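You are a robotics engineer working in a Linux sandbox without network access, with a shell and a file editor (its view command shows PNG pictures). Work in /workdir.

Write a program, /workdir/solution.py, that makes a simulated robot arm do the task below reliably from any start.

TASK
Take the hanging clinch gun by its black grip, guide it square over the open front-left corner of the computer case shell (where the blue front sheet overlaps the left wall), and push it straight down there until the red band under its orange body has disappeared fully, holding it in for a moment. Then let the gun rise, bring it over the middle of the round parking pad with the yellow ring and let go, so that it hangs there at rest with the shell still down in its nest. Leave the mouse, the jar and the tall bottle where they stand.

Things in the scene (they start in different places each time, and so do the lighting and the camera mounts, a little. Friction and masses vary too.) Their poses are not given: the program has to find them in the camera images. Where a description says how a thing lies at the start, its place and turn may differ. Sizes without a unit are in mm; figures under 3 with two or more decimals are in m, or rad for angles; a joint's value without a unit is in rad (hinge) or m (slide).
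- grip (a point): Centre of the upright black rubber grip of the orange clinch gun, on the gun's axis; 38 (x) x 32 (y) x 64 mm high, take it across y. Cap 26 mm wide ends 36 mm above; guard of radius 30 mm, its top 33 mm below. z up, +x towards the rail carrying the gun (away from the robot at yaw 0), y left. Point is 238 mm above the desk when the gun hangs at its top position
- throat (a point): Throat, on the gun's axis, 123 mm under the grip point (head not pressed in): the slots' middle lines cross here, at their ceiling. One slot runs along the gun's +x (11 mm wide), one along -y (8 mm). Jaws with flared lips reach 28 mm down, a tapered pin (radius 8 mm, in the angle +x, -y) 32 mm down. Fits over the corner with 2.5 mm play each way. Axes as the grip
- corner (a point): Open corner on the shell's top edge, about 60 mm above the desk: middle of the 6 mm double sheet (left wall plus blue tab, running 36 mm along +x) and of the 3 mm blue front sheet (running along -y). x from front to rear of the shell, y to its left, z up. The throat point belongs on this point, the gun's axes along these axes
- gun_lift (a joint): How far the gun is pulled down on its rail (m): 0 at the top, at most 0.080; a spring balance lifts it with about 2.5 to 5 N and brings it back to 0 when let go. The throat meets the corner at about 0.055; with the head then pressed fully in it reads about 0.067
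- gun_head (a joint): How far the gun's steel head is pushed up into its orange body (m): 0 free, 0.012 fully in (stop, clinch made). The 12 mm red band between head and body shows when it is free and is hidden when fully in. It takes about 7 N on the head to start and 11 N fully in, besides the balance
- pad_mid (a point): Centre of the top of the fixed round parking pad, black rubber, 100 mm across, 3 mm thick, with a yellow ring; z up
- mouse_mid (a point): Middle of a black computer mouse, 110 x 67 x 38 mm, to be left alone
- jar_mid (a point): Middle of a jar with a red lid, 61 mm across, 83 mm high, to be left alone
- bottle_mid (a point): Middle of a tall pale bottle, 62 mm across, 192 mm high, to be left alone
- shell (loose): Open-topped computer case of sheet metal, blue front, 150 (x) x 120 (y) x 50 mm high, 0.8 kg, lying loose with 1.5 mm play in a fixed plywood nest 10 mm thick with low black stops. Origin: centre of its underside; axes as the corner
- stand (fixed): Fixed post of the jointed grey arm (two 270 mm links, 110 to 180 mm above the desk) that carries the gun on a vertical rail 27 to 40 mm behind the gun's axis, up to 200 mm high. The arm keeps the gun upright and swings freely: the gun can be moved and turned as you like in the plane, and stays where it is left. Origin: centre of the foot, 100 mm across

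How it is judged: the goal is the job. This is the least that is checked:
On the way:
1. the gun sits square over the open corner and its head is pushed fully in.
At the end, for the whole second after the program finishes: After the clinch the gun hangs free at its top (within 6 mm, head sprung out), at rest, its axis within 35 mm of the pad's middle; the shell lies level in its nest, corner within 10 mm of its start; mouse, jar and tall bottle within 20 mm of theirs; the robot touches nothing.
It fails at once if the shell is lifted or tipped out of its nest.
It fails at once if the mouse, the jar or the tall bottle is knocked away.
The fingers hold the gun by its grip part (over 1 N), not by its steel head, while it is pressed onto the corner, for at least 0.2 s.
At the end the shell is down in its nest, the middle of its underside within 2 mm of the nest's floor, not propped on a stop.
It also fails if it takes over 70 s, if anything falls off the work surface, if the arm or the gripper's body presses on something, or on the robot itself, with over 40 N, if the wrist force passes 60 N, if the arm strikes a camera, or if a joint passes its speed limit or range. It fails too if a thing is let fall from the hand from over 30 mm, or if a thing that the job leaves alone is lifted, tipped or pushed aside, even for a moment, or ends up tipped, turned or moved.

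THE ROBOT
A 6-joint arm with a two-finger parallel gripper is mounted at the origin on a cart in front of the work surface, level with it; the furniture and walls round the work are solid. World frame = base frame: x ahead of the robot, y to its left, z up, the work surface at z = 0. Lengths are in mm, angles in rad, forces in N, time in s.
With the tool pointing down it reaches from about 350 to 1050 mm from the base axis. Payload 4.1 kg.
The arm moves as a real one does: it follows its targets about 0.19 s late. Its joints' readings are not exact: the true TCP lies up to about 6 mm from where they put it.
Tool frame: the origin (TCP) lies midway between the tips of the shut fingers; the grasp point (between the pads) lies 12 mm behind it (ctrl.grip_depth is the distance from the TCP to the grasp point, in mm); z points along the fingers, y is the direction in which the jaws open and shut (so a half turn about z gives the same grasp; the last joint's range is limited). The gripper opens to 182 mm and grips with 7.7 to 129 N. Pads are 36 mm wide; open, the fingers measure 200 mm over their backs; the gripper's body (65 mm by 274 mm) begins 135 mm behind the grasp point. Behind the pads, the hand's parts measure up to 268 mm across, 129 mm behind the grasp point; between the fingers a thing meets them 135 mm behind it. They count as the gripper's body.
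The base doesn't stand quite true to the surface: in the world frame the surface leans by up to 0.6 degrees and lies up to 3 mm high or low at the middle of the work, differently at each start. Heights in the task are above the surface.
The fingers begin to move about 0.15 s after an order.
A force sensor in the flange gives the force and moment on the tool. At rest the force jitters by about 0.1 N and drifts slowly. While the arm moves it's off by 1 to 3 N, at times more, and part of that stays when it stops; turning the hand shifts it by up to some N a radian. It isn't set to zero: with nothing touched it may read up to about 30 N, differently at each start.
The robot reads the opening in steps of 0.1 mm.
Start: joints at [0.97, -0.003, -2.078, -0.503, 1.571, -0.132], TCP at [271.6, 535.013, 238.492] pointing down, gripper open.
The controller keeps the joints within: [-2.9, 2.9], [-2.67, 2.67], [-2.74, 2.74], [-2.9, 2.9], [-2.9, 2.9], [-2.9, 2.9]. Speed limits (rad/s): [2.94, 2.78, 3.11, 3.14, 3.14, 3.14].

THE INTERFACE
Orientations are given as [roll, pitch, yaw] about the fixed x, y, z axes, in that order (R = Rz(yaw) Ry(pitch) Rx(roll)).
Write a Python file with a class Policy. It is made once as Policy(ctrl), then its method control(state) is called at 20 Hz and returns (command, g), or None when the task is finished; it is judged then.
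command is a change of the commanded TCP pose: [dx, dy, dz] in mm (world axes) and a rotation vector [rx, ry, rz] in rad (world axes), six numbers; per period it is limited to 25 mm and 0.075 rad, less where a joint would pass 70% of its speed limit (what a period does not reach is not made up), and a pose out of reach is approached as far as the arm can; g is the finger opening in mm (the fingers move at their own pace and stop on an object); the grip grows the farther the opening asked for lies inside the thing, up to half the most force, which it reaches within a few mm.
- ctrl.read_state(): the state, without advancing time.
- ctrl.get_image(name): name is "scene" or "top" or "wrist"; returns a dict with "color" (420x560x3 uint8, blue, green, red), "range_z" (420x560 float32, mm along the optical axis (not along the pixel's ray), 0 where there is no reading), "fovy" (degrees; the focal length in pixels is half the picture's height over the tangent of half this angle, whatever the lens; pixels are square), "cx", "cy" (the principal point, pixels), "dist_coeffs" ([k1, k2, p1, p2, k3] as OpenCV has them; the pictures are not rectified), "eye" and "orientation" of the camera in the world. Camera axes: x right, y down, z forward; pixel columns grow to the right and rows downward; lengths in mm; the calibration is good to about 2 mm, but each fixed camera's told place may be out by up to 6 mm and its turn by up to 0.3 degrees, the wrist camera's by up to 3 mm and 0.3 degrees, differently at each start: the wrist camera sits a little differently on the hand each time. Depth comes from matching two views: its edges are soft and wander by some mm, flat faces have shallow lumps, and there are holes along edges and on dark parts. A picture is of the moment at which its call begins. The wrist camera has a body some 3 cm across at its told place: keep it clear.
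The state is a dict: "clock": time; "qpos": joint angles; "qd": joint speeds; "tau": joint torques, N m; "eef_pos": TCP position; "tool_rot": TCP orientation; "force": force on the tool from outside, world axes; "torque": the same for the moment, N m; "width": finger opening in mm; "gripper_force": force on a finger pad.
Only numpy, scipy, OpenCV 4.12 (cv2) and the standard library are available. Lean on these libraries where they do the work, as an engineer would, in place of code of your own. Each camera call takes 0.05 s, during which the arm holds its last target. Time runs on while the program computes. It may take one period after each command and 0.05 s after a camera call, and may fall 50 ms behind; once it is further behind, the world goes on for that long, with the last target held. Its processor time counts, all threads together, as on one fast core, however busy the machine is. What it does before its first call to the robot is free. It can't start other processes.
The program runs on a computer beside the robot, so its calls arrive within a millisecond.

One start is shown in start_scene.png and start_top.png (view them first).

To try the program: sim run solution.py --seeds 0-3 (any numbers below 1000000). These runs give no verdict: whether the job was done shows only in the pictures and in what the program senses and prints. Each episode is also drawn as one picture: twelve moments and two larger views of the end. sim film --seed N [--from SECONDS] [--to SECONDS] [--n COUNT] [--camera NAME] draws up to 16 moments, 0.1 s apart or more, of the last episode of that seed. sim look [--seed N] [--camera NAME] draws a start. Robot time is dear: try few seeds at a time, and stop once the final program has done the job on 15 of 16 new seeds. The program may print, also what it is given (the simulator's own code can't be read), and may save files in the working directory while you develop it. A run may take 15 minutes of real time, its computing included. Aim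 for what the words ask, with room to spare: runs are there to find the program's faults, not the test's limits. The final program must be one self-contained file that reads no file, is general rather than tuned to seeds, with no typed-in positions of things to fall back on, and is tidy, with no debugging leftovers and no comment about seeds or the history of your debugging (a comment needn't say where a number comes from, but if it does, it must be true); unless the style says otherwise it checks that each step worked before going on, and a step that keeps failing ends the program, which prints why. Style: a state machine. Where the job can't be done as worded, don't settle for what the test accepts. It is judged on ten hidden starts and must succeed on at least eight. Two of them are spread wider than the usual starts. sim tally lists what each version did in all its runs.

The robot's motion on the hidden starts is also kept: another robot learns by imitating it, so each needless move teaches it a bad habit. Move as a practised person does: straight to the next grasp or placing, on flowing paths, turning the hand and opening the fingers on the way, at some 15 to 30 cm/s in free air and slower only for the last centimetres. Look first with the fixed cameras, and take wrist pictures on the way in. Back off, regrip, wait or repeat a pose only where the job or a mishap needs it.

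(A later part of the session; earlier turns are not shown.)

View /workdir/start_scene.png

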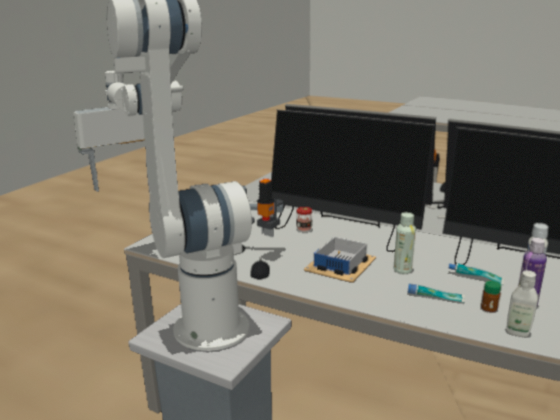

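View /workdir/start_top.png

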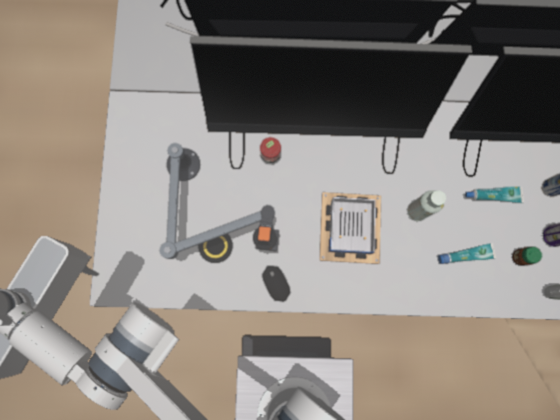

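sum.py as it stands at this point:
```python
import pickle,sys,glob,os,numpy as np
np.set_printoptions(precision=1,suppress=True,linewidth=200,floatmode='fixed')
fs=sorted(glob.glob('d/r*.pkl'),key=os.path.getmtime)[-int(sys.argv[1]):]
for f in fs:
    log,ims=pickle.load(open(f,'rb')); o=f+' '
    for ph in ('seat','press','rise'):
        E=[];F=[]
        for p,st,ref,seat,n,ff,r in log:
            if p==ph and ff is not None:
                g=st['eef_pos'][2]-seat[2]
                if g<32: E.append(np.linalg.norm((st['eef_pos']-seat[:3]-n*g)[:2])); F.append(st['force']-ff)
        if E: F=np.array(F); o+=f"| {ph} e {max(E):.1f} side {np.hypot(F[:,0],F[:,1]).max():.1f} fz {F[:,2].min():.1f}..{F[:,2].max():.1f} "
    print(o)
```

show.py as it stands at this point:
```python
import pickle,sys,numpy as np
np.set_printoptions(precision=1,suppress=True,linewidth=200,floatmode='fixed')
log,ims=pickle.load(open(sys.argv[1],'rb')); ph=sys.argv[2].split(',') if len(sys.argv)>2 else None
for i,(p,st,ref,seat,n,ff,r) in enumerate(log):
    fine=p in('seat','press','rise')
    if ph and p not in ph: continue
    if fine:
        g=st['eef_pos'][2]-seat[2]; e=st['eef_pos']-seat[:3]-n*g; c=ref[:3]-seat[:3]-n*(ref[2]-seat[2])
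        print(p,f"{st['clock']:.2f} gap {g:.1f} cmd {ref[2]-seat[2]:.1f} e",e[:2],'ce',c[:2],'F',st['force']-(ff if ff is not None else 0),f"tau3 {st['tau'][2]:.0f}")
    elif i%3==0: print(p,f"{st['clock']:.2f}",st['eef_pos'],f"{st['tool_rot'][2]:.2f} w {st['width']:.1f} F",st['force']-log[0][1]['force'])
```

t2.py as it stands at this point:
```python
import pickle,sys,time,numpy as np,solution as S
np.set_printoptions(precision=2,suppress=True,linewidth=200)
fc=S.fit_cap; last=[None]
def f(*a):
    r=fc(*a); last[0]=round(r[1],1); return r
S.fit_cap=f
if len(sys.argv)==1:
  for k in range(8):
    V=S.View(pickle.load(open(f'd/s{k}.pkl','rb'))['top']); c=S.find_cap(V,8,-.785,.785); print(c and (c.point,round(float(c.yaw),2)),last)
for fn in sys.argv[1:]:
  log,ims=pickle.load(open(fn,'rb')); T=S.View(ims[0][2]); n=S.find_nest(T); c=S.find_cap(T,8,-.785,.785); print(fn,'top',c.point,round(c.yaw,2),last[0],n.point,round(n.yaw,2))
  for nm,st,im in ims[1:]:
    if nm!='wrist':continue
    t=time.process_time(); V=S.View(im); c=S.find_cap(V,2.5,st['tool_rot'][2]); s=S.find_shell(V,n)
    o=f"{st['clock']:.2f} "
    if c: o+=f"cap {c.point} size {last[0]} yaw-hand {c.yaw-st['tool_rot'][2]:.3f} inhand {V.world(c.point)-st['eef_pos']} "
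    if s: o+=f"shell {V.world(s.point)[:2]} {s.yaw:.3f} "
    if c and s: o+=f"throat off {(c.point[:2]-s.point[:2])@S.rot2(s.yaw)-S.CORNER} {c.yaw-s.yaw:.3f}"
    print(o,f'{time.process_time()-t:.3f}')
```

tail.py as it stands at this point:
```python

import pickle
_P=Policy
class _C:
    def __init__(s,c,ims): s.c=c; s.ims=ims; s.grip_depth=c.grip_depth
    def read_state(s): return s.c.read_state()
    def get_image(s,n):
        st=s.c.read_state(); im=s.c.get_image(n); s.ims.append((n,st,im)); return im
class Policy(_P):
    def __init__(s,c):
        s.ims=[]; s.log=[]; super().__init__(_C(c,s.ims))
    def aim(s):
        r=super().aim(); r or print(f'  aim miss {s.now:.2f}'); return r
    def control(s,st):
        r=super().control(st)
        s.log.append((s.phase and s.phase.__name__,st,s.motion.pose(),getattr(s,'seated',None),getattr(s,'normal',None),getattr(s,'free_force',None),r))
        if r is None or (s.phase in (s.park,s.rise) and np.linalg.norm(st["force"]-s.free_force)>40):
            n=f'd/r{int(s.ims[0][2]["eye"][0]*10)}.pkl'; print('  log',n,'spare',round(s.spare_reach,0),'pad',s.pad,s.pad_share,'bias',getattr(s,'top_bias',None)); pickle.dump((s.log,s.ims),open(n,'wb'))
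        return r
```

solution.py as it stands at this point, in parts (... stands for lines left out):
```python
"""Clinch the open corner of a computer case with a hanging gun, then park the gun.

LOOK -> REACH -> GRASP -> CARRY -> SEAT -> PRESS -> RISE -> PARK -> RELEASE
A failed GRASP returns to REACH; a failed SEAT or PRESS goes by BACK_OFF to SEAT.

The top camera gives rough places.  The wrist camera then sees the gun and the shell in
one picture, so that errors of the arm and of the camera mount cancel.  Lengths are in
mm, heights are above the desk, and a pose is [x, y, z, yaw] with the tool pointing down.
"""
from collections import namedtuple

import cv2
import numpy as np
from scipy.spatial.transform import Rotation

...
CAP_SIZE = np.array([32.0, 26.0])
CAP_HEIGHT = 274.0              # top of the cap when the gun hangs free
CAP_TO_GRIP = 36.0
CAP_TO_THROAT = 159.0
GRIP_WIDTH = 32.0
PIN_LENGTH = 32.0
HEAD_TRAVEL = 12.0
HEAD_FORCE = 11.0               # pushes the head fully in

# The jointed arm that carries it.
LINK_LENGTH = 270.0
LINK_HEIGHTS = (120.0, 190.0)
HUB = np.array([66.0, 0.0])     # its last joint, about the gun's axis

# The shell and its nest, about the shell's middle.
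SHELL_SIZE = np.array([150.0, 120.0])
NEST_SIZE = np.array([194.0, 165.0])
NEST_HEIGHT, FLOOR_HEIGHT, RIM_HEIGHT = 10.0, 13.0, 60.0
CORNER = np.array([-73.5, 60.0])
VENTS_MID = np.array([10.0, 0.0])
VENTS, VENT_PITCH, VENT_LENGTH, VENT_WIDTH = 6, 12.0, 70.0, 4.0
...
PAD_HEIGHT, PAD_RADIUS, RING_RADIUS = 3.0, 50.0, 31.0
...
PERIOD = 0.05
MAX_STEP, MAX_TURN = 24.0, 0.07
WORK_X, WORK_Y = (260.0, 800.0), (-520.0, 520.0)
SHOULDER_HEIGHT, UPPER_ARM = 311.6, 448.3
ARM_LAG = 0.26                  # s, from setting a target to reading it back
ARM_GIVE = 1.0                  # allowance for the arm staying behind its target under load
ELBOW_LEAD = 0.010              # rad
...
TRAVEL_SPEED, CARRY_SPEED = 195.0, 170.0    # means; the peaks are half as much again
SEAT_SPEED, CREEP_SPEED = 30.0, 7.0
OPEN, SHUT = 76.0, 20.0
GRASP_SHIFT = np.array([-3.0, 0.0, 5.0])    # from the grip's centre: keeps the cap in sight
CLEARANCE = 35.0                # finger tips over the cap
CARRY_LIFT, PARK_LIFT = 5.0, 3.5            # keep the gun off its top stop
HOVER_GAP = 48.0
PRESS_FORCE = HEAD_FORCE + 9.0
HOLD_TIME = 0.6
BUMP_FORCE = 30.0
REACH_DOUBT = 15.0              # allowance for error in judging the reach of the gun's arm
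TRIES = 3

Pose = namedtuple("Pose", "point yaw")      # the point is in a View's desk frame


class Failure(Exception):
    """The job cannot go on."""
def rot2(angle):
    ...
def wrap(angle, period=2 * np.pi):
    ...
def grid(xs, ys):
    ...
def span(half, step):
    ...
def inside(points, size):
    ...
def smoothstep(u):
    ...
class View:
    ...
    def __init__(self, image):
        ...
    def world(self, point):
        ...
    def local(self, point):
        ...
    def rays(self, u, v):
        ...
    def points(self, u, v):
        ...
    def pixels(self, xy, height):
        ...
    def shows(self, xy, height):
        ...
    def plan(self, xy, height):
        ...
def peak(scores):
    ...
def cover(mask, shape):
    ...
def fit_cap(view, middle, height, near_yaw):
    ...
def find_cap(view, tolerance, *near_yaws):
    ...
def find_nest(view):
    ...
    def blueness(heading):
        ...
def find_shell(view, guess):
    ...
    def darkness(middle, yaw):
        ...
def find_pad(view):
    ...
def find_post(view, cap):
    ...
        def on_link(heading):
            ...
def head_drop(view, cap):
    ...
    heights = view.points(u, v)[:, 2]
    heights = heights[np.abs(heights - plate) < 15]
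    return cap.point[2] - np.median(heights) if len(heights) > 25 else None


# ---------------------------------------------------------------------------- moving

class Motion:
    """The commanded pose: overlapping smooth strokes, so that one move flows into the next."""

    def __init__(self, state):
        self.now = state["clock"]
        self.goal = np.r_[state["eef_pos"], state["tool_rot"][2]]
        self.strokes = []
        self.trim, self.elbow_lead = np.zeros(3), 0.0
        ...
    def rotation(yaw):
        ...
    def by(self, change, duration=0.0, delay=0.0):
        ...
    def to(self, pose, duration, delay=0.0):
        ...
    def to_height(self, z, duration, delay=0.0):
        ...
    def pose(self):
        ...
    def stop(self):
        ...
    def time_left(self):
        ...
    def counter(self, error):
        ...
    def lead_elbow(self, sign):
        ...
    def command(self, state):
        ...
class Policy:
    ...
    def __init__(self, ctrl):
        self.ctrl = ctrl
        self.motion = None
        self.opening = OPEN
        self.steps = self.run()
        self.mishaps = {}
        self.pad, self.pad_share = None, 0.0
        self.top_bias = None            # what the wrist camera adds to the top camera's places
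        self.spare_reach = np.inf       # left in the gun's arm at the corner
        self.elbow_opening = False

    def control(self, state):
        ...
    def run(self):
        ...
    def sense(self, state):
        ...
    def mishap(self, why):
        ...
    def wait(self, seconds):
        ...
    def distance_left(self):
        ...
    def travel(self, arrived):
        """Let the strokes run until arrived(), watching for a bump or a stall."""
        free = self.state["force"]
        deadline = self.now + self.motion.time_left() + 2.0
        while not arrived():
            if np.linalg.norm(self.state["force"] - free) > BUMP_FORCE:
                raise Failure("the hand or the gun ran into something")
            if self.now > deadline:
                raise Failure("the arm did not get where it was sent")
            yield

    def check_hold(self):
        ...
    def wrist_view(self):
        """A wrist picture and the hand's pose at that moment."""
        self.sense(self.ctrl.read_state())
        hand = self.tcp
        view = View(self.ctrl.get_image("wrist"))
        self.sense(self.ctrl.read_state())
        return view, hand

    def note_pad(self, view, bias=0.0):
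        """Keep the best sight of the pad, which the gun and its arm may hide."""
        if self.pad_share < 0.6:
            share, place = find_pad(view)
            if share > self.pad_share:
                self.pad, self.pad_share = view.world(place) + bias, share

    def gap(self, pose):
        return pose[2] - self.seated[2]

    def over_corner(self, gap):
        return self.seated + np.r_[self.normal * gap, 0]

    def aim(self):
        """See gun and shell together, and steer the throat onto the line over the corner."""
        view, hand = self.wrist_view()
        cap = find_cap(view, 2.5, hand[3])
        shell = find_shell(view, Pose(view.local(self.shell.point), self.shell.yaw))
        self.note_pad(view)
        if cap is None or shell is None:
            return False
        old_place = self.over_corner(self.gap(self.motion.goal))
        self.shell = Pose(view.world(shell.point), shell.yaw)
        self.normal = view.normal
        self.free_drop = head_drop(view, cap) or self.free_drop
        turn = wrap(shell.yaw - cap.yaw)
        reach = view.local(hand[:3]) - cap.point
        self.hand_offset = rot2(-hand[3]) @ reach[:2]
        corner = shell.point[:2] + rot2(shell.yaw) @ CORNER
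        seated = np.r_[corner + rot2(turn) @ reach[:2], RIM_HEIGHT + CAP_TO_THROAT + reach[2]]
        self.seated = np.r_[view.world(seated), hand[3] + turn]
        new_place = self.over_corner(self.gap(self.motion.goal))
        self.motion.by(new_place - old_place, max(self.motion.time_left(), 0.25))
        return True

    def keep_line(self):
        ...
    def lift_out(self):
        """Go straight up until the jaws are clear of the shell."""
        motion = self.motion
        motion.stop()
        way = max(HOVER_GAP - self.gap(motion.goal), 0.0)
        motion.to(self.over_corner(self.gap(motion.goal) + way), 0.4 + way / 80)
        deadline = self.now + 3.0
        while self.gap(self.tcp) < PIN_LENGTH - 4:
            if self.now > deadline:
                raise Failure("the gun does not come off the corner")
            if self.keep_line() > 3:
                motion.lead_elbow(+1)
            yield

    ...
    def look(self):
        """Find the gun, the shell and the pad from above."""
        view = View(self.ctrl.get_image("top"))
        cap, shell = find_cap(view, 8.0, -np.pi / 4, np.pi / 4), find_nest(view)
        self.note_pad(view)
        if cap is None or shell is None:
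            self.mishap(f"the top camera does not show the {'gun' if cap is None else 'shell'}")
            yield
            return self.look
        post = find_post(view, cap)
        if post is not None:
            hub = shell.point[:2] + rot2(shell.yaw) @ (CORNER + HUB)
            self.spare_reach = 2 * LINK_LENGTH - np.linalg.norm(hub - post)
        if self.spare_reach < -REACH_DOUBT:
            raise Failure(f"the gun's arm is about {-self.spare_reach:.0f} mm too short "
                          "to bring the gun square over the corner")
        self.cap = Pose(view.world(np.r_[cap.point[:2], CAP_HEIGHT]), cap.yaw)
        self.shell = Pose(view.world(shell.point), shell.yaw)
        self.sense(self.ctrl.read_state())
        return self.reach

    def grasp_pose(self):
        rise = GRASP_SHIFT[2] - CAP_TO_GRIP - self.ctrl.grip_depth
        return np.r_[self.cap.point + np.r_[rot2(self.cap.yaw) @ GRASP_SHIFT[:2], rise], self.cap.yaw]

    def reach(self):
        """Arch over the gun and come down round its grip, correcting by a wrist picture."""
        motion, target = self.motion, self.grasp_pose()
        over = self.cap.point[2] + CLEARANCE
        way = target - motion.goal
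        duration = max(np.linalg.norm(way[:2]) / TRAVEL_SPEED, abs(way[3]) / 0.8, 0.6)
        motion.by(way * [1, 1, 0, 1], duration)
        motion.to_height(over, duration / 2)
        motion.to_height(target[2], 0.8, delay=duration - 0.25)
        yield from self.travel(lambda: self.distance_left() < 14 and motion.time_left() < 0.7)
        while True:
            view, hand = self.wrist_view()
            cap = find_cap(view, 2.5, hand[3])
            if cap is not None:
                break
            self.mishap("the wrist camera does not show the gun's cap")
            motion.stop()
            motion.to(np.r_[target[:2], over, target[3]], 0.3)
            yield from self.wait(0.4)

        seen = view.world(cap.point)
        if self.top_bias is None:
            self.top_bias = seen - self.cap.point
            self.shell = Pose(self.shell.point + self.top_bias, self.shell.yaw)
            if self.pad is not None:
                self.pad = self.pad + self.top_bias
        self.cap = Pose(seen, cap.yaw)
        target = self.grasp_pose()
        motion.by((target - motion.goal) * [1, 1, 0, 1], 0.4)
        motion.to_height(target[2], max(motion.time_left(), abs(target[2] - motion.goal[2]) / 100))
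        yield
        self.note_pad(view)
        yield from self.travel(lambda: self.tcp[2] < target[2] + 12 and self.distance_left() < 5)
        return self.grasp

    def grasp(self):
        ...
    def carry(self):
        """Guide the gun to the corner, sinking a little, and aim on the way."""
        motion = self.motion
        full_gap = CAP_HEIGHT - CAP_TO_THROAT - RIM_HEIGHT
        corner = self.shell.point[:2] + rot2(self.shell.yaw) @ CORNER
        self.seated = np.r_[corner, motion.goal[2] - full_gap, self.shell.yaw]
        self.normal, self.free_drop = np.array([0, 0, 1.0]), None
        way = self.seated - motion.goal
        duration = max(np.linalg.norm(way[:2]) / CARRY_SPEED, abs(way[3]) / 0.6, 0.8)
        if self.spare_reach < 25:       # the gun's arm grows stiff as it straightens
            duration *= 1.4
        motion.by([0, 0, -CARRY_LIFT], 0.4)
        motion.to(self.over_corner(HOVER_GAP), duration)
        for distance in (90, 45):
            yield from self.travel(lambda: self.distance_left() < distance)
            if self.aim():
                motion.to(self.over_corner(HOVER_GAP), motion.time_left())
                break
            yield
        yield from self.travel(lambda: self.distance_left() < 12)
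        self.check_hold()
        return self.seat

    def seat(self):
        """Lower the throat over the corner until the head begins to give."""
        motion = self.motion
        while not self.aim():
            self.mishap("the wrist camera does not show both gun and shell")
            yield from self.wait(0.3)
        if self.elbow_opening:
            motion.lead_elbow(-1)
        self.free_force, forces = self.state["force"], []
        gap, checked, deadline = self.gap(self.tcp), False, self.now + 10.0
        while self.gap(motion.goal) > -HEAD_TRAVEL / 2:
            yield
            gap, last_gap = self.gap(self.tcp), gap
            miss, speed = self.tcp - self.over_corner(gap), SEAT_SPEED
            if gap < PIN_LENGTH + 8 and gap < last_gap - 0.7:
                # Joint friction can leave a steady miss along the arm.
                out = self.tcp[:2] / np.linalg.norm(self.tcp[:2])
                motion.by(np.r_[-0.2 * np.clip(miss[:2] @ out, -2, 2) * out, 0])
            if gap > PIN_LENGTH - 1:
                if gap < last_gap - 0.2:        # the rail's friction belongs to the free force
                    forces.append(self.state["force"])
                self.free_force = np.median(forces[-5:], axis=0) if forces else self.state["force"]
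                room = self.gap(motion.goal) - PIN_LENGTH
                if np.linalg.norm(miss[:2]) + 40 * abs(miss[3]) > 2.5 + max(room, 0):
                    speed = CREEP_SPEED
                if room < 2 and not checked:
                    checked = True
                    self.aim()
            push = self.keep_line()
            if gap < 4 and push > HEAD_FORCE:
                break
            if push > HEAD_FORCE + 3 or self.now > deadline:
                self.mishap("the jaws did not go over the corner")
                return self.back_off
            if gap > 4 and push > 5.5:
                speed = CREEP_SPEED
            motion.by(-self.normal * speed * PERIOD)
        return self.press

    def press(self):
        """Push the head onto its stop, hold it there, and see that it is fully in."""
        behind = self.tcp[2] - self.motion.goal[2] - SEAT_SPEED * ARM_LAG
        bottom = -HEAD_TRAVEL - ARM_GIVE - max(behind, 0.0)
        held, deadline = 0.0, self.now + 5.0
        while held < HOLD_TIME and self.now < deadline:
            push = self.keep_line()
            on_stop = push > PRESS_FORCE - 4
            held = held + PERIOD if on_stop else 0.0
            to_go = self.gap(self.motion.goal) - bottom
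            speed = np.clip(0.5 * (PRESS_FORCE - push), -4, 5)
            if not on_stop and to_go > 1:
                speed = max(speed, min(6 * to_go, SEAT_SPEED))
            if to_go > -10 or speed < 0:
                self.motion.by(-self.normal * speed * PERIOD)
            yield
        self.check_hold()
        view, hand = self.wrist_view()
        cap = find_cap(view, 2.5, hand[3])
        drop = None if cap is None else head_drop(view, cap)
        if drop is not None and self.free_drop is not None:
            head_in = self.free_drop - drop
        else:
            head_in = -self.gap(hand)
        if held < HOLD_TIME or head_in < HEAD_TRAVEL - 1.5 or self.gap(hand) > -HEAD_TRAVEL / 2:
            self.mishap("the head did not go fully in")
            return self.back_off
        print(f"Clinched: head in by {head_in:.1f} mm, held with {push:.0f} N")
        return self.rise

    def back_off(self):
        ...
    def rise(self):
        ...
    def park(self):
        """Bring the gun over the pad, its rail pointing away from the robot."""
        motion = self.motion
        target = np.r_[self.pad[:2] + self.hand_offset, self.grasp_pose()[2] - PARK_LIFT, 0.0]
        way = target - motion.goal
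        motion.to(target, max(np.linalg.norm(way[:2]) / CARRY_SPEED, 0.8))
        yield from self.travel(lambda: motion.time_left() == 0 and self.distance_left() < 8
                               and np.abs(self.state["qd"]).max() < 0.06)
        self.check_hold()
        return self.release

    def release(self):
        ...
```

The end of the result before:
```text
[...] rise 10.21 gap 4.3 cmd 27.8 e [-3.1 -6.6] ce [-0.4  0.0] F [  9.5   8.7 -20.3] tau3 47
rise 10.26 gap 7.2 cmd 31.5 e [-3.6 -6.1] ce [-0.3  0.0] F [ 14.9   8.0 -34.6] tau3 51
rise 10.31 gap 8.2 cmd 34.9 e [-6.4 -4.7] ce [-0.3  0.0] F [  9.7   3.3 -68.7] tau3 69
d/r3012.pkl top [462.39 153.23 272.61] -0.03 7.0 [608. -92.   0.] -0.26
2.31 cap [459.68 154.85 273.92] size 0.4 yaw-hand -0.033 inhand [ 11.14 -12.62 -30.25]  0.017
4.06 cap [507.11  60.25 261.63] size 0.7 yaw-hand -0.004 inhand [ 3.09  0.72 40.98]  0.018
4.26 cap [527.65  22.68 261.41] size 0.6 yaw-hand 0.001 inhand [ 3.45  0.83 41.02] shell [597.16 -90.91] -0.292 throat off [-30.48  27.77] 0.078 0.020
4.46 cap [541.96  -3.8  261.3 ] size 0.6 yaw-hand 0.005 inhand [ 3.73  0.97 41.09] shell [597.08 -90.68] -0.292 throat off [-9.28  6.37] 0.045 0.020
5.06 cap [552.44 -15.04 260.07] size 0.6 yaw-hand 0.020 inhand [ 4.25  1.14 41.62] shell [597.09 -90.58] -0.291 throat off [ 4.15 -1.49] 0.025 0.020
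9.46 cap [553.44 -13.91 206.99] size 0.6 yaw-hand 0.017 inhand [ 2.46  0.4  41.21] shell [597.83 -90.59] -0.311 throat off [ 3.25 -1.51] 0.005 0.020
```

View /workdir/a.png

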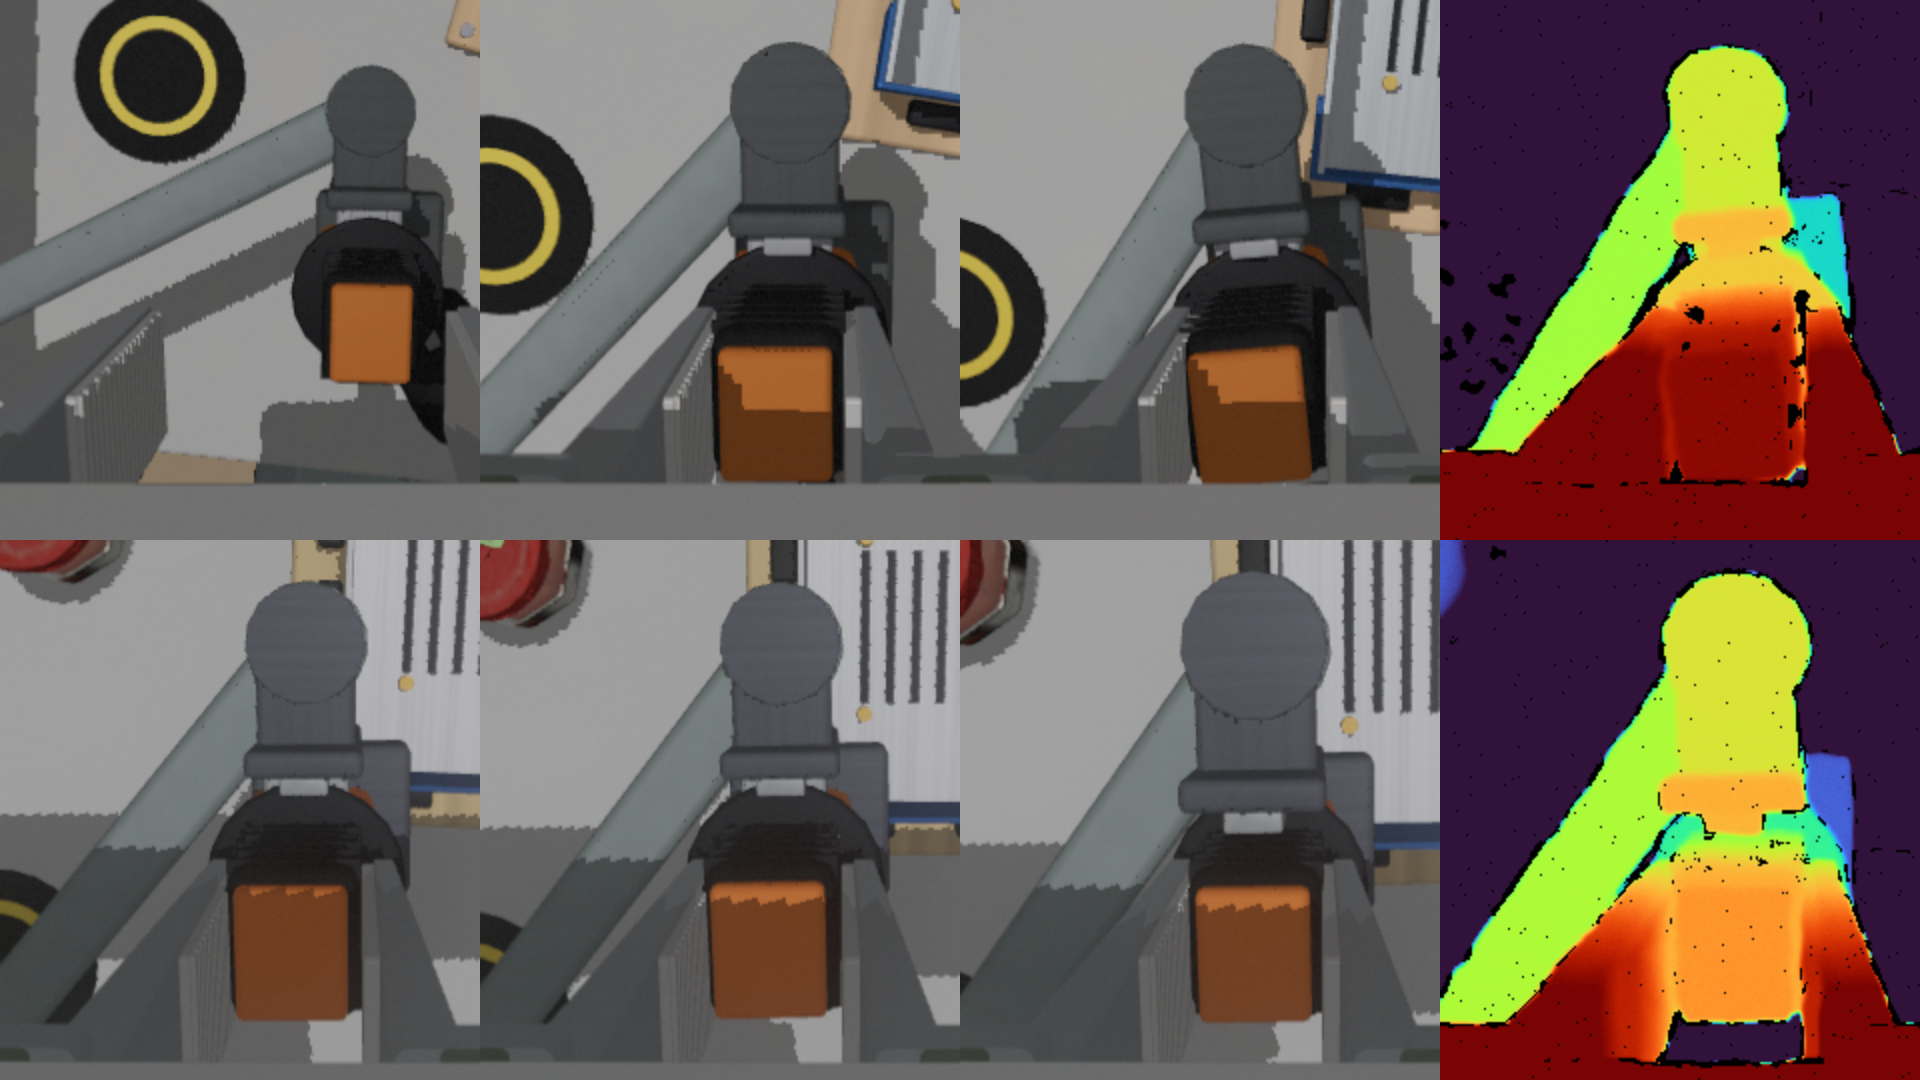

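```bash
cd /workdir; cat > t5.py <<'E'
import pickle,glob,numpy as np,solution as S
np.set_printoptions(precision=1,suppress=True,linewidth=200)
def link(V,c):
    v,u=np.mgrid[0:300:2,0:300:2].reshape(2,-1); p=V.points(u,v); q=(p[:,:2]-c.point[:2])@S.rot2(c.yaw)
    m=(p[:,2]>158)&(p[:,2]<170)&(q[:,1]>35)&(np.linalg.norm(q-[66,0],axis=1)<180)
    h=(abs(p[:,2]-180)<4)&(q[:,0]>40)&(q[:,0]<95)&(abs(q[:,1])<25)
    mu=q[m].mean(0); d=np.linalg.svd(q[m]-mu,full_matrices=False)[2][0]; d*=np.sign(d[1])
    return np.degrees(np.arctan2(d[1],-d[0])), np.degrees(np.arctan2(mu[1],66-mu[0])), abs(mu[0]*d[1]-mu[1]*d[0]), np.percentile(q[h][:,0],99.5)
def theta(post,hub,yaw):
    w=post-hub; d=np.linalg.norm(w); return np.degrees(S.wrap(yaw+np.pi-np.arctan2(w[1],w[0])-np.arccos(min(d/540,1))))
for f in sorted(glob.glob('d/r*.pkl')):
    log,ims=pickle.load(open(f,'rb')); T=S.View(ims[0][2]); c=S.find_cap(T,8,-.785,.785); n=S.find_nest(T); post=S.find_post(T,c)
    o=f"{f} shell {n.point[:2]} {n.yaw:.2f} pred {theta(post,n.point[:2]+S.rot2(n.yaw)@(S.CORNER+S.HUB),n.yaw):.1f} start {theta(post,c.point[:2]+S.rot2(c.yaw)@S.HUB,c.yaw):.1f} |"
    for nm,st,im in ims[2:7]:
        if nm!='wrist': continue
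        V=S.View(im); cc=S.find_cap(V,2.5,st['tool_rot'][2])
        if cc and st['clock']<10: o+=f" {st['clock']:.1f}:{np.array(link(V,cc))}"
    print(o)
r=np.random.default_rng(0); N=20000
for w in (1,1.3):
  U=lambda a,b:(a+b)/2+w*(b-a)/2*r.uniform(-1,1)
  T=[];D=[]
  for i in range(N):
    post=np.array([U(625,705),U(300,430)]); y=U(-.35,.35); hub=np.array([U(475,625),U(-190,0)])+S.rot2(y)@(S.CORNER+S.HUB); T.append(theta(post,hub,y)); D.append(np.linalg.norm(post-hub))
  T=np.array(T);D=np.array(D); print(w,'far',(D>540).mean(),[(t,round((T<t).mean(),3)) for t in (42,38,35,30)])
E
python3 t5.py
```

```text
d/r2886.pkl shell [ 596. -128.] 0.16 pred 80.2 start 60.0 | 4.5:[69.2 71.3 65.6 85. ] 5.0:[80.8 82.9 68.8 85.1] 5.6:[81.8 84.1 69.3 84.9] 8.4:[81.3 84.4 69.8 84.9]
d/r2904.pkl shell [468.   8.] -0.26 pred 53.9 start 59.9 | 3.4:[53.  54.9 56.4 85.4] 3.8:[51.1 53.1 55.2 86. ] 4.4:[52.2 54.3 56.1 85.4] 7.5:[52.5 54.2 55.4 85.2]
d/r2908.pkl shell [528.   8.] 0.05 pred 63.4 start 45.1 | 3.8:[51.2 53.  54.9 84.6] 4.2:[61.3 63.4 61.7 84.8] 4.8:[63.8 65.6 62.7 84.4] 7.8:[62.3 65.1 63.1 85. ]
d/r2958.pkl shell [ 500. -188.] 0.10 pred 111.6 start 52.7 |
d/r2995.pkl shell [ 572. -152.] -0.21 pred 51.4 start 55.0 | 4.4:[49.2 51.2 53.9 85.6] 4.8:[49.8 51.7 54.2 85. ] 5.4:[50.1 52.1 54.3 84.9] 8.2:[50.  52.1 54.5 85.5] 8.9:[50.1 51.9 54.2 84.5]
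d/r3012.pkl shell [608. -92.] -0.26 pred 39.3 start 60.1 | 4.1:[43.7 45.4 48.8 85.3] 4.3:[41.4 42.8 46.2 85. ] 4.5:[40.3 41.8 45.5 84.9] 5.1:[38.7 40.7 44.9 85. ] 9.5:[36.9 39.5 43.6 84.8]
d/r3026.pkl shell [ 488. -192.] -0.05 pred 88.2 start 47.2 | 4.6:[69.1 71.1 65.3 85.2] 5.0:[87.  88.9 69.2 84.9] 5.6:[90.5 92.3 69.  84.4] 8.4:[90.3 92.5 69.1 85. ]
d/r3030.pkl shell [ 608. -136.] 0.00 pred 63.7 start 62.8 | 4.6:[60.6 62.7 61.4 85.4] 5.0:[61.7 63.7 61.7 85.3] 5.6:[60.3 62.3 61.2 85.7] 8.5:[59.7 62.7 62.  84.9]
d/r3058.pkl shell [564. -88.] -0.16 pred 49.1 start 54.7 | 4.1:[50.4 52.3 54.6 85.8] 4.5:[48.7 50.2 52.5 84.6] 5.0:[47.9 49.5 52.  85.2] 8.1:[48.1 49.8 52.  84.9]
d/r3134.pkl shell [540. -28.] 0.00 pred 56.8 start 44.1 | 3.7:[45.8 47.4 50.3 84.7] 4.1:[52.2 54.2 55.9 84.8] 4.7:[53.3 55.2 56.6 84.3] 7.7:[54.  55.8 56.6 84.4]
d/r3138.pkl shell [ 552. -140.] -0.37 pred 39.9 start 59.3 | 4.3:[48.4 50.  52.5 84.7] 4.7:[42.4 43.9 47.3 85. ] 5.3:[41.1 42.9 46.6 84.5] 8.1:[41.4 43.9 47.6 84.7]
d/r3182.pkl shell [ 544. -148.] 0.10 pred 79.7 start 59.5 | 4.3:[65.5 67.4 63.7 85.3] 4.7:[77.2 79.4 68.1 84.9] 5.3:[78.1 80.1 68.1 85.3] 8.4:[77.7 80.5 68.5 85.3]
d/r3249.pkl shell [624. -56.] -0.16 pred 26.9 start 63.6 | 4.2:[43.7 45.8 49.2 85. ] 4.4:[39.7 41.4 44.9 84.3]
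d/r3277.pkl shell [592. -32.] -0.10 pred 51.7 start 58.8 | 3.9:[51.2 52.7 54.4 84.2] 4.3:[51.8 53.5 55.  83.6] 4.9:[51.5 53.3 55.  83.9] 8.1:[52.6 53.8 54.6 84.5]
d/r3296.pkl shell [528. -24.] 0.21 pred 86.5 start 61.9 | 3.9:[67.2 68.9 64.1 84.7] 4.4:[81.9 83.7 68.6 84.1] 4.9:[84.2 86.3 69.3 84.6] 8.2:[83.8 86.4 69.3 84.9]
d/r3309.pkl shell [568. -96.] 0.05 pred 78.0 start 62.2 | 4.2:[66.3 68.3 64.2 85.3] 4.6:[75.9 78.  67.7 85.1] 5.1:[78.3 80.3 68.1 84.4] 8.3:[77.2 80.  68.4 84.6]
1 far 0.0308 [(42, np.float64(0.069)), (38, np.float64(0.04)), (35, np.float64(0.025)), (30, np.float64(0.011))]
1.3 far 0.09395 [(42, np.float64(0.123)), (38, np.float64(0.091)), (35, np.float64(0.07)), (30, np.float64(0.045))]
```

```bash
cd /workdir; cat > t6.py <<'E'
exec(open('t5.py').read().split("for f in sorted")[0])
S.HUB=np.array([68.,0])
for f in sorted(glob.glob('d/r*.pkl')):
    log,ims=pickle.load(open(f,'rb')); T=S.View(ims[0][2]); c=S.find_cap(T,8,-.785,.785); post=S.find_post(T,c)
    if len(ims)<4: continue
    V=S.View(ims[1][2]); c1=S.find_cap(V,2.5,ims[1][1]['tool_rot'][2]); bias=V.world(c1.point)-T.world(np.r_[c.point[:2],274]); post=(T.world(np.r_[post,150])+bias)[:2]
    o=f
    for nm,st,im in ims[1:6]:
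        if nm!='wrist': continue
        V=S.View(im); cc=S.find_cap(V,2.5,st['tool_rot'][2])
        if cc and st['clock']<10: m=link(V,cc)[0]; o+=f" {m:.1f}({theta(post,V.world(cc.point)[:2]+S.rot2(cc.yaw)@S.HUB,cc.yaw)-m:+.1f})"
    print(o)
E
python3 t6.py
```

```text
d/r2886.pkl 59.2(+0.0) 69.2(-0.7) 80.8(-1.5) 81.8(-1.4) 81.3(-0.9)
d/r2904.pkl 57.3(+1.8) 53.0(+1.3) 51.1(+0.9) 52.2(+0.9) 52.5(+0.3)
d/r2908.pkl 44.2(-0.7) 51.2(-0.1) 61.3(-0.0) 63.8(-0.2) 62.3(+0.6)
d/r2995.pkl 51.8(+0.5) 49.2(+0.1) 49.8(-0.3) 50.1(-0.4) 50.0(-0.3)
d/r3012.pkl 59.1(-0.2) 43.7(-0.4) 41.4(-0.7) 40.3(-0.5) 38.7(-0.1)
d/r3026.pkl 48.5(-1.9) 69.1(-0.4) 87.0(-1.2) 90.5(-1.6) 90.3(-1.6)
d/r3030.pkl 61.8(+0.6) 60.6(+0.4) 61.7(-0.1) 60.3(-0.1) 59.7(+0.9)
d/r3058.pkl 52.9(+0.8) 50.4(+0.6) 48.7(-0.1) 47.9(-0.2) 48.1(-0.6)
d/r3134.pkl 44.2(-1.0) 45.8(+0.5) 52.2(+0.7) 53.3(+0.5) 54.0(+0.2)
d/r3138.pkl 57.3(+0.7) 48.4(+0.1) 42.4(-0.5) 41.1(-0.3) 41.4(+0.1)
d/r3182.pkl 58.0(+0.6) 65.5(+0.4) 77.2(+0.4) 78.1(+0.2) 77.7(+0.8)
d/r3249.pkl 62.4(+0.5) 43.7(+0.4) 39.7(-0.9)
d/r3277.pkl 56.2(+0.4) 51.2(+0.2) 51.8(-0.0) 51.5(-0.0) 52.6(-0.8)
d/r3296.pkl 60.2(+1.4) 67.2(+0.8) 81.9(+0.5) 84.2(+0.7) 83.8(+1.0)
d/r3309.pkl 60.7(+0.6) 66.3(+0.1) 75.9(-0.4) 78.3(-0.5) 77.2(+0.1)
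```

```bash
cd /workdir; python3 - <<'E'
s=open('solution.py').read()
def rep(a,b):
    global s
    assert s.count(a)==1,a
    s=s.replace(a,b)
rep('''HUB = np.array([66.0, 0.0])     # its last joint, about the gun's axis
''','''HUB = np.array([68.0, 0.0])     # its last joint, about the gun's axis
CLEAR_ANGLE = np.radians(43.0)  # between gun and last link; a little less and they touch
PARK_ANGLE = np.radians(55.0)
MAX_SKEW = 0.10                 # rad of turn that the play of the jaws leaves room for
JAWS_MID = np.array([12.0, -19.0])          # about the gun's axis
''')
rep("REACH_DOUBT = 15.0              # allowance for error in judging the reach of the gun's arm\n",
"REACH_DOUBT, SKEW_DOUBT = 15.0, 0.08        # allowances for error in the top camera's view\n")
rep("BUMP_FORCE = 30.0","BUMP_FORCE, SNAG_FORCE = 30.0, 16.0")
rep('''class Motion:
''','''def spare_reach(post, place, yaw):
    """How much farther the gun's arm could stretch, with the gun at this place and yaw."""
    return 2 * LINK_LENGTH - np.linalg.norm(post - place - rot2(yaw) @ HUB)


def turn_to_clear(post, place, yaw, angle):
    """The least turn to the left that opens this angle between the gun and the last link."""
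    turn = 0.0
    for _ in range(4):
        x, y = post - place - rot2(yaw + turn) @ HUB
        link = np.arctan2(y, x) + np.arccos(min(np.hypot(x, y) / (2 * LINK_LENGTH), 1.0))
        turn = max(turn + angle - wrap(yaw + turn + np.pi - link), 0.0)
    return turn


class Motion:
''')
rep('''        self.spare_reach = np.inf       # left in the gun's arm at the corner
''','')
a=s.index("        post = find_post(view, cap)\n"); b=s.index("        self.sense(self.ctrl.read_state())\n        return self.reach")
s=s[:a]+'''        self.cap = Pose(view.world(np.r_[cap.point[:2], CAP_HEIGHT]), cap.yaw)
        self.shell = Pose(view.world(shell.point), shell.yaw)
        post = find_post(view, cap)
        self.post = None if post is None else view.world(np.r_[post, np.mean(LINK_HEIGHTS)])[:2]
        if self.spare_reach() < -REACH_DOUBT:
            raise Failure(f"the gun's arm is about {-self.spare_reach():.0f} mm too short "
                          "to bring the gun square over the corner")
        self.skew(SKEW_DOUBT)
'''+s[b:]
rep('''    def gap(self, pose):
''','''    def corner(self):
        return self.shell.point[:2] + rot2(self.shell.yaw) @ CORNER

    def spare_reach(self):
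        return np.inf if self.post is None else spare_reach(self.post, self.corner(), self.shell.yaw)

    def skew(self, doubt):
        """The turn, within the play of the jaws, that keeps the gun off its arm at the corner."""
        if self.post is None:
            return 0.0
        turn = turn_to_clear(self.post, self.corner(), self.shell.yaw, CLEAR_ANGLE)
        if turn > MAX_SKEW + doubt:
            raise Failure("the gun's own arm is in the way: over the corner the gun would stand "
                          f"about {np.degrees(turn):.0f} degrees out of square")
        return min(turn, MAX_SKEW)

    def gap(self, pose):
''')
rep('''        turn = wrap(shell.yaw - cap.yaw)
''','''        skew = self.skew(SKEW_DOUBT / 2)
        turn = wrap(shell.yaw + skew - cap.yaw)
''')
rep('''        corner = shell.point[:2] + rot2(shell.yaw) @ CORNER
        seated = np.r_[corner + rot2''','''        throat = shell.point[:2] + rot2(shell.yaw) @ (CORNER + JAWS_MID - rot2(skew) @ JAWS_MID)
        seated = np.r_[throat + rot2''')
rep('''        corner = self.shell.point[:2] + rot2(self.shell.yaw) @ CORNER
        self.seated = np.r_[corner, motion.goal[2] - full_gap, self.shell.yaw]
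''','''        yaw = self.shell.yaw + self.skew(SKEW_DOUBT)
        self.seated = np.r_[self.corner(), motion.goal[2] - full_gap, yaw]
''')
rep("if self.spare_reach < 25:       #","if self.spare_reach() < 25:     #")
rep('''                self.pad = self.pad + self.top_bias
''','''                self.pad = self.pad + self.top_bias
            if self.post is not None:
                self.post = self.post + self.top_bias[:2]
''')
rep('''            if self.now > deadline:
                raise Failure("the gun does not come off the corner")
            if self.keep_line() > 3:
''','''            push = self.keep_line()
            if push < -SNAG_FORCE or self.now > deadline:
                raise Failure("the gun does not come off the corner")
            if push > 3:
''')
rep('''        target = np.r_[self.pad[:2] + self.hand_offset, self.grasp_pose()[2] - PARK_LIFT, 0.0]
''','''        yaw = 0.0 if self.post is None else turn_to_clear(self.post, self.pad[:2], 0.0, PARK_ANGLE)
        target = np.r_[self.pad[:2] + rot2(yaw) @ self.hand_offset, self.grasp_pose()[2] - PARK_LIFT, yaw]
''')
rep("its rail pointing away from the robot.","turned clear of its own arm.")
rep('''        print(f"Clinched: head in by {head_in:.1f} mm, held with {push:.0f} N")
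''','''        print(f"Clinched: head in by {head_in:.1f} mm, held with {push:.0f} N, gun turned "
              f"{np.degrees(self.skew(np.inf)):.1f} degrees to clear its arm")
''')
open('solution.py','w').write(s)
E
sed -i 's/round(s.spare_reach,0)/round(s.spare_reach(),0)/' tail.py; cat solution.py tail.py > dev.py; sim run dev.py --seeds 6,102,104 | cut -c1-200|grep -v drawn; python3 sum.py 3;  python3 show.py d/r3012.pkl carry,seat,press,rise | awk 'NR%3==0'; python3 t2.py d/r3012.pkl| sed 's/size.*shell/shell/'; python3 t6.py | grep '3012\|3138'
```

```text
seed 6: ran (13.67 s, 0.12 s of it while the program computed)
  peaks (forces smoothed over 0.04 s; joint_speed as a share of its limit): {'wrist_N': 28.18, 'joint_speed': 0.21}
  printed:
    Clinched: head in by 12.2 mm, held with 24 N, gun turned 1.4 degrees to clear its arm
    Parked: 1 mm from the pad's middle, cap at 274 mm
      log d/r3138.pkl spare 126.0 pad [431.37027954 256.14837596   7.48180286] 0.6333333849906921 bias [-1.51458875 -1.7691894  -1.85655135]
seed 102: ran (1.57 s, 0.12 s of it while the program computed)
  peaks (forces smoothed over 0.04 s; joint_speed as a share of its limit): {'wrist_N': 0.02, 'joint_speed': 0.0}
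  printed:
    Stopped in LOOK: the gun's own arm is in the way: over the corner the gun would stand about 20 degrees out of square
      log d/r3249.pkl spare 222.0 pad [507.70315125 218.08292303   6.63422046] 0.8285713791847229 bias None
seed 104: ran (12.91 s, 0.11 s of it while the program computed)
  peaks (forces smoothed over 0.04 s; joint_speed as a share of its limit): {'wrist_N': 28.06, 'joint_speed': 0.2}
  printed:
      aim miss 4.11
    Clinched: head in by 12.1 mm, held with 24 N, gun turned 5.7 degrees to clear its arm
    Parked: 2 mm from the pad's middle, cap at 274 mm
      log d/r3012.pkl spare 145.0 pad [491.29693657 180.14514175   1.66096283] 0.518367350101471 bias [ 3.59890838 -3.47167774  5.41128404]
3 run
d/r3249.pkl 
d/r3138.pkl | seat e 0.7 side 0.7 fz 0.0..1.2 | press e 1.5 side 4.0 fz 1.3..24.5 | rise e 1.5 side 4.0 fz -2.6..24.5 
d/r3012.pkl | seat e 0.3 side 1.1 fz 0.1..1.2 | press e 1.6 side 4.2 fz 1.5..24.1 | rise e 1.6 side 4.3 fz -2.8..24.2 
carry 3.66 [464.1 136.5 227.4] -0.05 w 31.6 F [-2.3 -0.3  3.9]
carry 4.16 [513.0  39.3 218.8] -0.14 w 31.6 F [-2.1 -2.9  3.3]
seat 4.56 gap 46.2 cmd 46.6 e [-0.3  3.9] ce [-0.1 -0.1] F [0.0 0.0 0.0] tau3 39
seat 4.71 gap 46.6 cmd 42.1 e [0.1 1.3] ce [ 0.0 -0.0] F [0.0 0.0 0.0] tau3 13
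seat 4.86 gap 47.2 cmd 37.6 e [1.8 0.6] ce [ 0.0 -0.0] F [0.0 0.0 0.0] tau3 4
seat 5.01 gap 41.9 cmd 33.1 e [0.6 0.6] ce [ 0.0 -0.0] F [-0.1 -0.2 -0.1] tau3 7
seat 5.21 gap 35.3 cmd 28.8 e [-0.2  0.1] ce [ 0.1 -0.1] F [ 0.5  0.3 -0.2] tau3 8
seat 5.36 gap 31.9 cmd 24.3 e [ 0.1 -0.1] ce [ 0.0 -0.0] F [ 0.1 -0.7  0.5] tau3 6
seat 5.51 gap 27.5 cmd 19.8 e [ 0.3 -0.1] ce [-0.1  0.0] F [ 0.2 -0.1  0.4] tau3 6
seat 5.66 gap 22.9 cmd 15.3 e [ 0.1 -0.1] ce [-0.2  0.0] F [-0.0 -1.1  0.6] tau3 6
seat 5.81 gap 18.5 cmd 10.8 e [-0.1 -0.0] ce [-0.2  0.0] F [0.6 0.2 0.4] tau3 6
seat 5.96 gap 14.0 cmd 6.3 e [-0.0 -0.0] ce [-0.2  0.0] F [-0.1  0.5  0.7] tau3 6
seat 6.11 gap 9.5 cmd 1.8 e [ 0.1 -0.0] ce [-0.2  0.0] F [-0.1 -0.7  0.5] tau3 5
seat 6.26 gap 5.0 cmd -2.7 e [ 0.1 -0.0] ce [-0.3  0.0] F [-0.2 -0.1  1.1] tau3 5
press 6.41 gap 0.5 cmd -8.7 e [ 0.0 -0.0] ce [-0.3  0.0] F [ 0.8 -0.2  1.5] tau3 5
press 6.56 gap -3.1 cmd -11.5 e [ 1.1 -0.2] ce [-0.3  0.0] F [-1.5  0.0 10.3] tau3 0
press 6.71 gap -7.5 cmd -12.5 e [ 1.1 -0.2] ce [-0.3  0.0] F [ 1.3  0.4 10.9] tau3 0
press 6.86 gap -9.3 cmd -13.2 e [ 1.0 -0.2] ce [-0.3  0.0] F [ 1.4  0.3 11.4] tau3 -1
press 7.01 gap -10.1 cmd -13.8 e [ 1.0 -0.2] ce [-0.3  0.0] F [ 1.5  0.4 11.8] tau3 -1
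press 7.16 gap -10.7 cmd -14.4 e [ 1.0 -0.2] ce [-0.3  0.0] F [ 1.6  0.0 11.7] tau3 -1
press 7.31 gap -11.3 cmd -15.0 e [ 1.0 -0.2] ce [-0.3  0.0] F [ 1.1  0.1 12.3] tau3 -2
press 7.46 gap -11.7 cmd -15.3 e [ 1.2 -0.2] ce [-0.3  0.0] F [-3.2  1.2 19.5] tau3 -3
press 7.61 gap -11.7 cmd -15.2 e [ 1.5 -0.2] ce [-0.3  0.0] F [-3.8  0.8 22.1] tau3 -3
press 7.76 gap -11.7 cmd -15.0 e [ 1.5 -0.2] ce [-0.3  0.0] F [-4.2  0.7 23.5] tau3 -4
press 7.91 gap -11.7 cmd -14.7 e [ 1.5 -0.2] ce [-0.3  0.0] F [-4.1  0.5 24.1] tau3 -4
rise 8.06 gap -11.7 cmd -14.1 e [ 1.5 -0.3] ce [-0.3  0.0] F [-4.2  0.5 24.0] tau3 -4
rise 8.26 gap -11.7 cmd -9.7 e [ 1.6 -0.3] ce [-0.3  0.0] F [-4.2  0.5 24.0] tau3 19
rise 8.41 gap -11.6 cmd -1.2 e [ 1.2 -0.2] ce [-0.2  0.0] F [ 2.2 -0.8 10.8] tau3 39
rise 8.56 gap -6.7 cmd 9.7 e [ 0.8 -0.2] ce [-0.2  0.0] F [ 1.5 -0.8  9.2] tau3 39
rise 8.71 gap 2.0 cmd 21.5 e [ 0.5 -0.1] ce [-0.1  0.0] F [-0.3  0.3 -1.1] tau3 44
rise 8.86 gap 12.9 cmd 32.7 e [-0.0 -0.0] ce [-0.1  0.0] F [-0.8 -1.1 -2.8] tau3 48
rise 9.01 gap 27.4 cmd 41.8 e [ 1.3 -0.3] ce [-0.0  0.0] F [-0.1  0.3 -0.4] tau3 44
d/r3012.pkl top [462.39 153.23 272.61] -0.03 7.0 [608. -92.   0.] -0.26
2.31 cap [459.68 154.85 273.92] size 0.4 yaw-hand -0.033 inhand [ 11.14 -12.62 -30.25]  0.018
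4.06 cap [507.07  60.35 261.63] size 0.7 yaw-hand -0.004 inhand [ 3.04  0.84 40.98]  0.018
4.26 cap [527.36  22.63 261.31] shell [597.06 -91.  ] -0.292 throat off [-30.78  27.73] 0.139 0.020
4.46 cap [543.48  -3.95 263.44] shell [596.99 -90.81] -0.292 throat off [-7.97  6.78] 0.113 0.020
5.06 cap [547.08 -12.87 259.16] shell [597.   -90.72] -0.292 throat off [-1.52 -0.79] 0.101 0.021
8.06 cap [547.37 -13.5  207.26] shell [597.08 -90.47] -0.292 throat off [-0.58 -1.37] 0.102 0.020
9.06 cap [547.8  -13.64 250.39] shell [597.04 -90.7 ] -0.292 throat off [-0.71 -1.16] 0.099 0.020
11.56 cap [495.24 180.05 273.85] size 0.6 yaw-hand 0.001 inhand [  4.72   0.69 -11.82]  0.018
d/r3012.pkl 59.1(-0.2) 46.0(-0.3) 44.3(-0.6) 43.2(-0.6) 43.2(-0.5)
d/r3138.pkl 57.3(+0.7) 49.7(+0.5) 44.0(-0.4) 42.6(-0.4) 42.6(-0.2)
```

```bash
cd /workdir; python3 - <<'E'
s=open('solution.py').read()
a='''mm, heights are above the desk, and a pose is [x, y, z, yaw] with the tool pointing down.
'''
s=s.replace(a,a+'''
The gun's own jointed arm can be too short for the corner, or lie in the gun's way there.
A turn within the play of the jaws is used if that clears it; otherwise the program stops.
''')
s=s.replace('''        print(f"Clinched: head in by {head_in:.1f} mm, held with {push:.0f} N, gun turned "
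              f"{np.degrees(self.skew(np.inf)):.1f} degrees to clear its arm")
''','''        skew = np.degrees(self.skew(np.inf))
        print(f"Clinched: head in by {head_in:.1f} mm, held with {push:.0f} N"
              + (f", gun turned {skew:.1f} degrees to clear its arm" if skew else ""))
''')
open('solution.py','w').write(s)
E
sim run solution.py --seeds 200-207 | grep -v 'drawn\|printed'
```

```text
seed 200: ran (7.19 s, 0.14 s of it while the program computed)
  peaks (forces smoothed over 0.04 s; joint_speed as a share of its limit): {'wrist_N': 38.06, 'joint_speed': 0.2}
    Stopped in CARRY: the hand or the gun ran into something
seed 201: ran (12.99 s, 0.14 s of it while the program computed)
  peaks (forces smoothed over 0.04 s; joint_speed as a share of its limit): {'wrist_N': 28.3, 'joint_speed': 0.21}
    Clinched: head in by 11.9 mm, held with 25 N
    Parked: 1 mm from the pad's middle, cap at 274 mm
seed 202: ran (13.09 s, 0.14 s of it while the program computed)
  peaks (forces smoothed over 0.04 s; joint_speed as a share of its limit): {'wrist_N': 28.49, 'joint_speed': 0.21}
    Clinched: head in by 12.0 mm, held with 24 N
    Parked: 0 mm from the pad's middle, cap at 274 mm
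seed 203: ran (13.49 s, 0.14 s of it while the program computed)
  peaks (forces smoothed over 0.04 s; joint_speed as a share of its limit): {'wrist_N': 30.92, 'joint_speed': 0.2}
    Clinched: head in by 11.9 mm, held with 27 N
    Parked: 1 mm from the pad's middle, cap at 274 mm
seed 204: ran (13.7 s, 0.15 s of it while the program computed)
  peaks (forces smoothed over 0.04 s; joint_speed as a share of its limit): {'wrist_N': 28.33, 'joint_speed': 0.34}
    Clinched: head in by 12.0 mm, held with 24 N
    Parked: 0 mm from the pad's middle, cap at 274 mm
seed 205: ran (14.08 s, 0.13 s of it while the program computed)
  peaks (forces smoothed over 0.04 s; joint_speed as a share of its limit): {'wrist_N': 32.09, 'joint_speed': 0.3}
    Clinched: head in by 12.2 mm, held with 28 N
    Parked: 15 mm from the pad's middle, cap at 274 mm
seed 206: ran (13.58 s, 0.13 s of it while the program computed)
  peaks (forces smoothed over 0.04 s; joint_speed as a share of its limit): {'wrist_N': 29.5, 'joint_speed': 0.22}
    Clinched: head in by 11.9 mm, held with 25 N
    Parked: 1 mm from the pad's middle, cap at 274 mm
seed 207: ran (13.48 s, 0.13 s of it while the program computed)
  peaks (forces smoothed over 0.04 s; joint_speed as a share of its limit): {'wrist_N': 29.15, 'joint_speed': 0.2}
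    Clinched: head in by 12.0 mm, held with 25 N
    Parked: 1 mm from the pad's middle, cap at 273 mm
8 run
```

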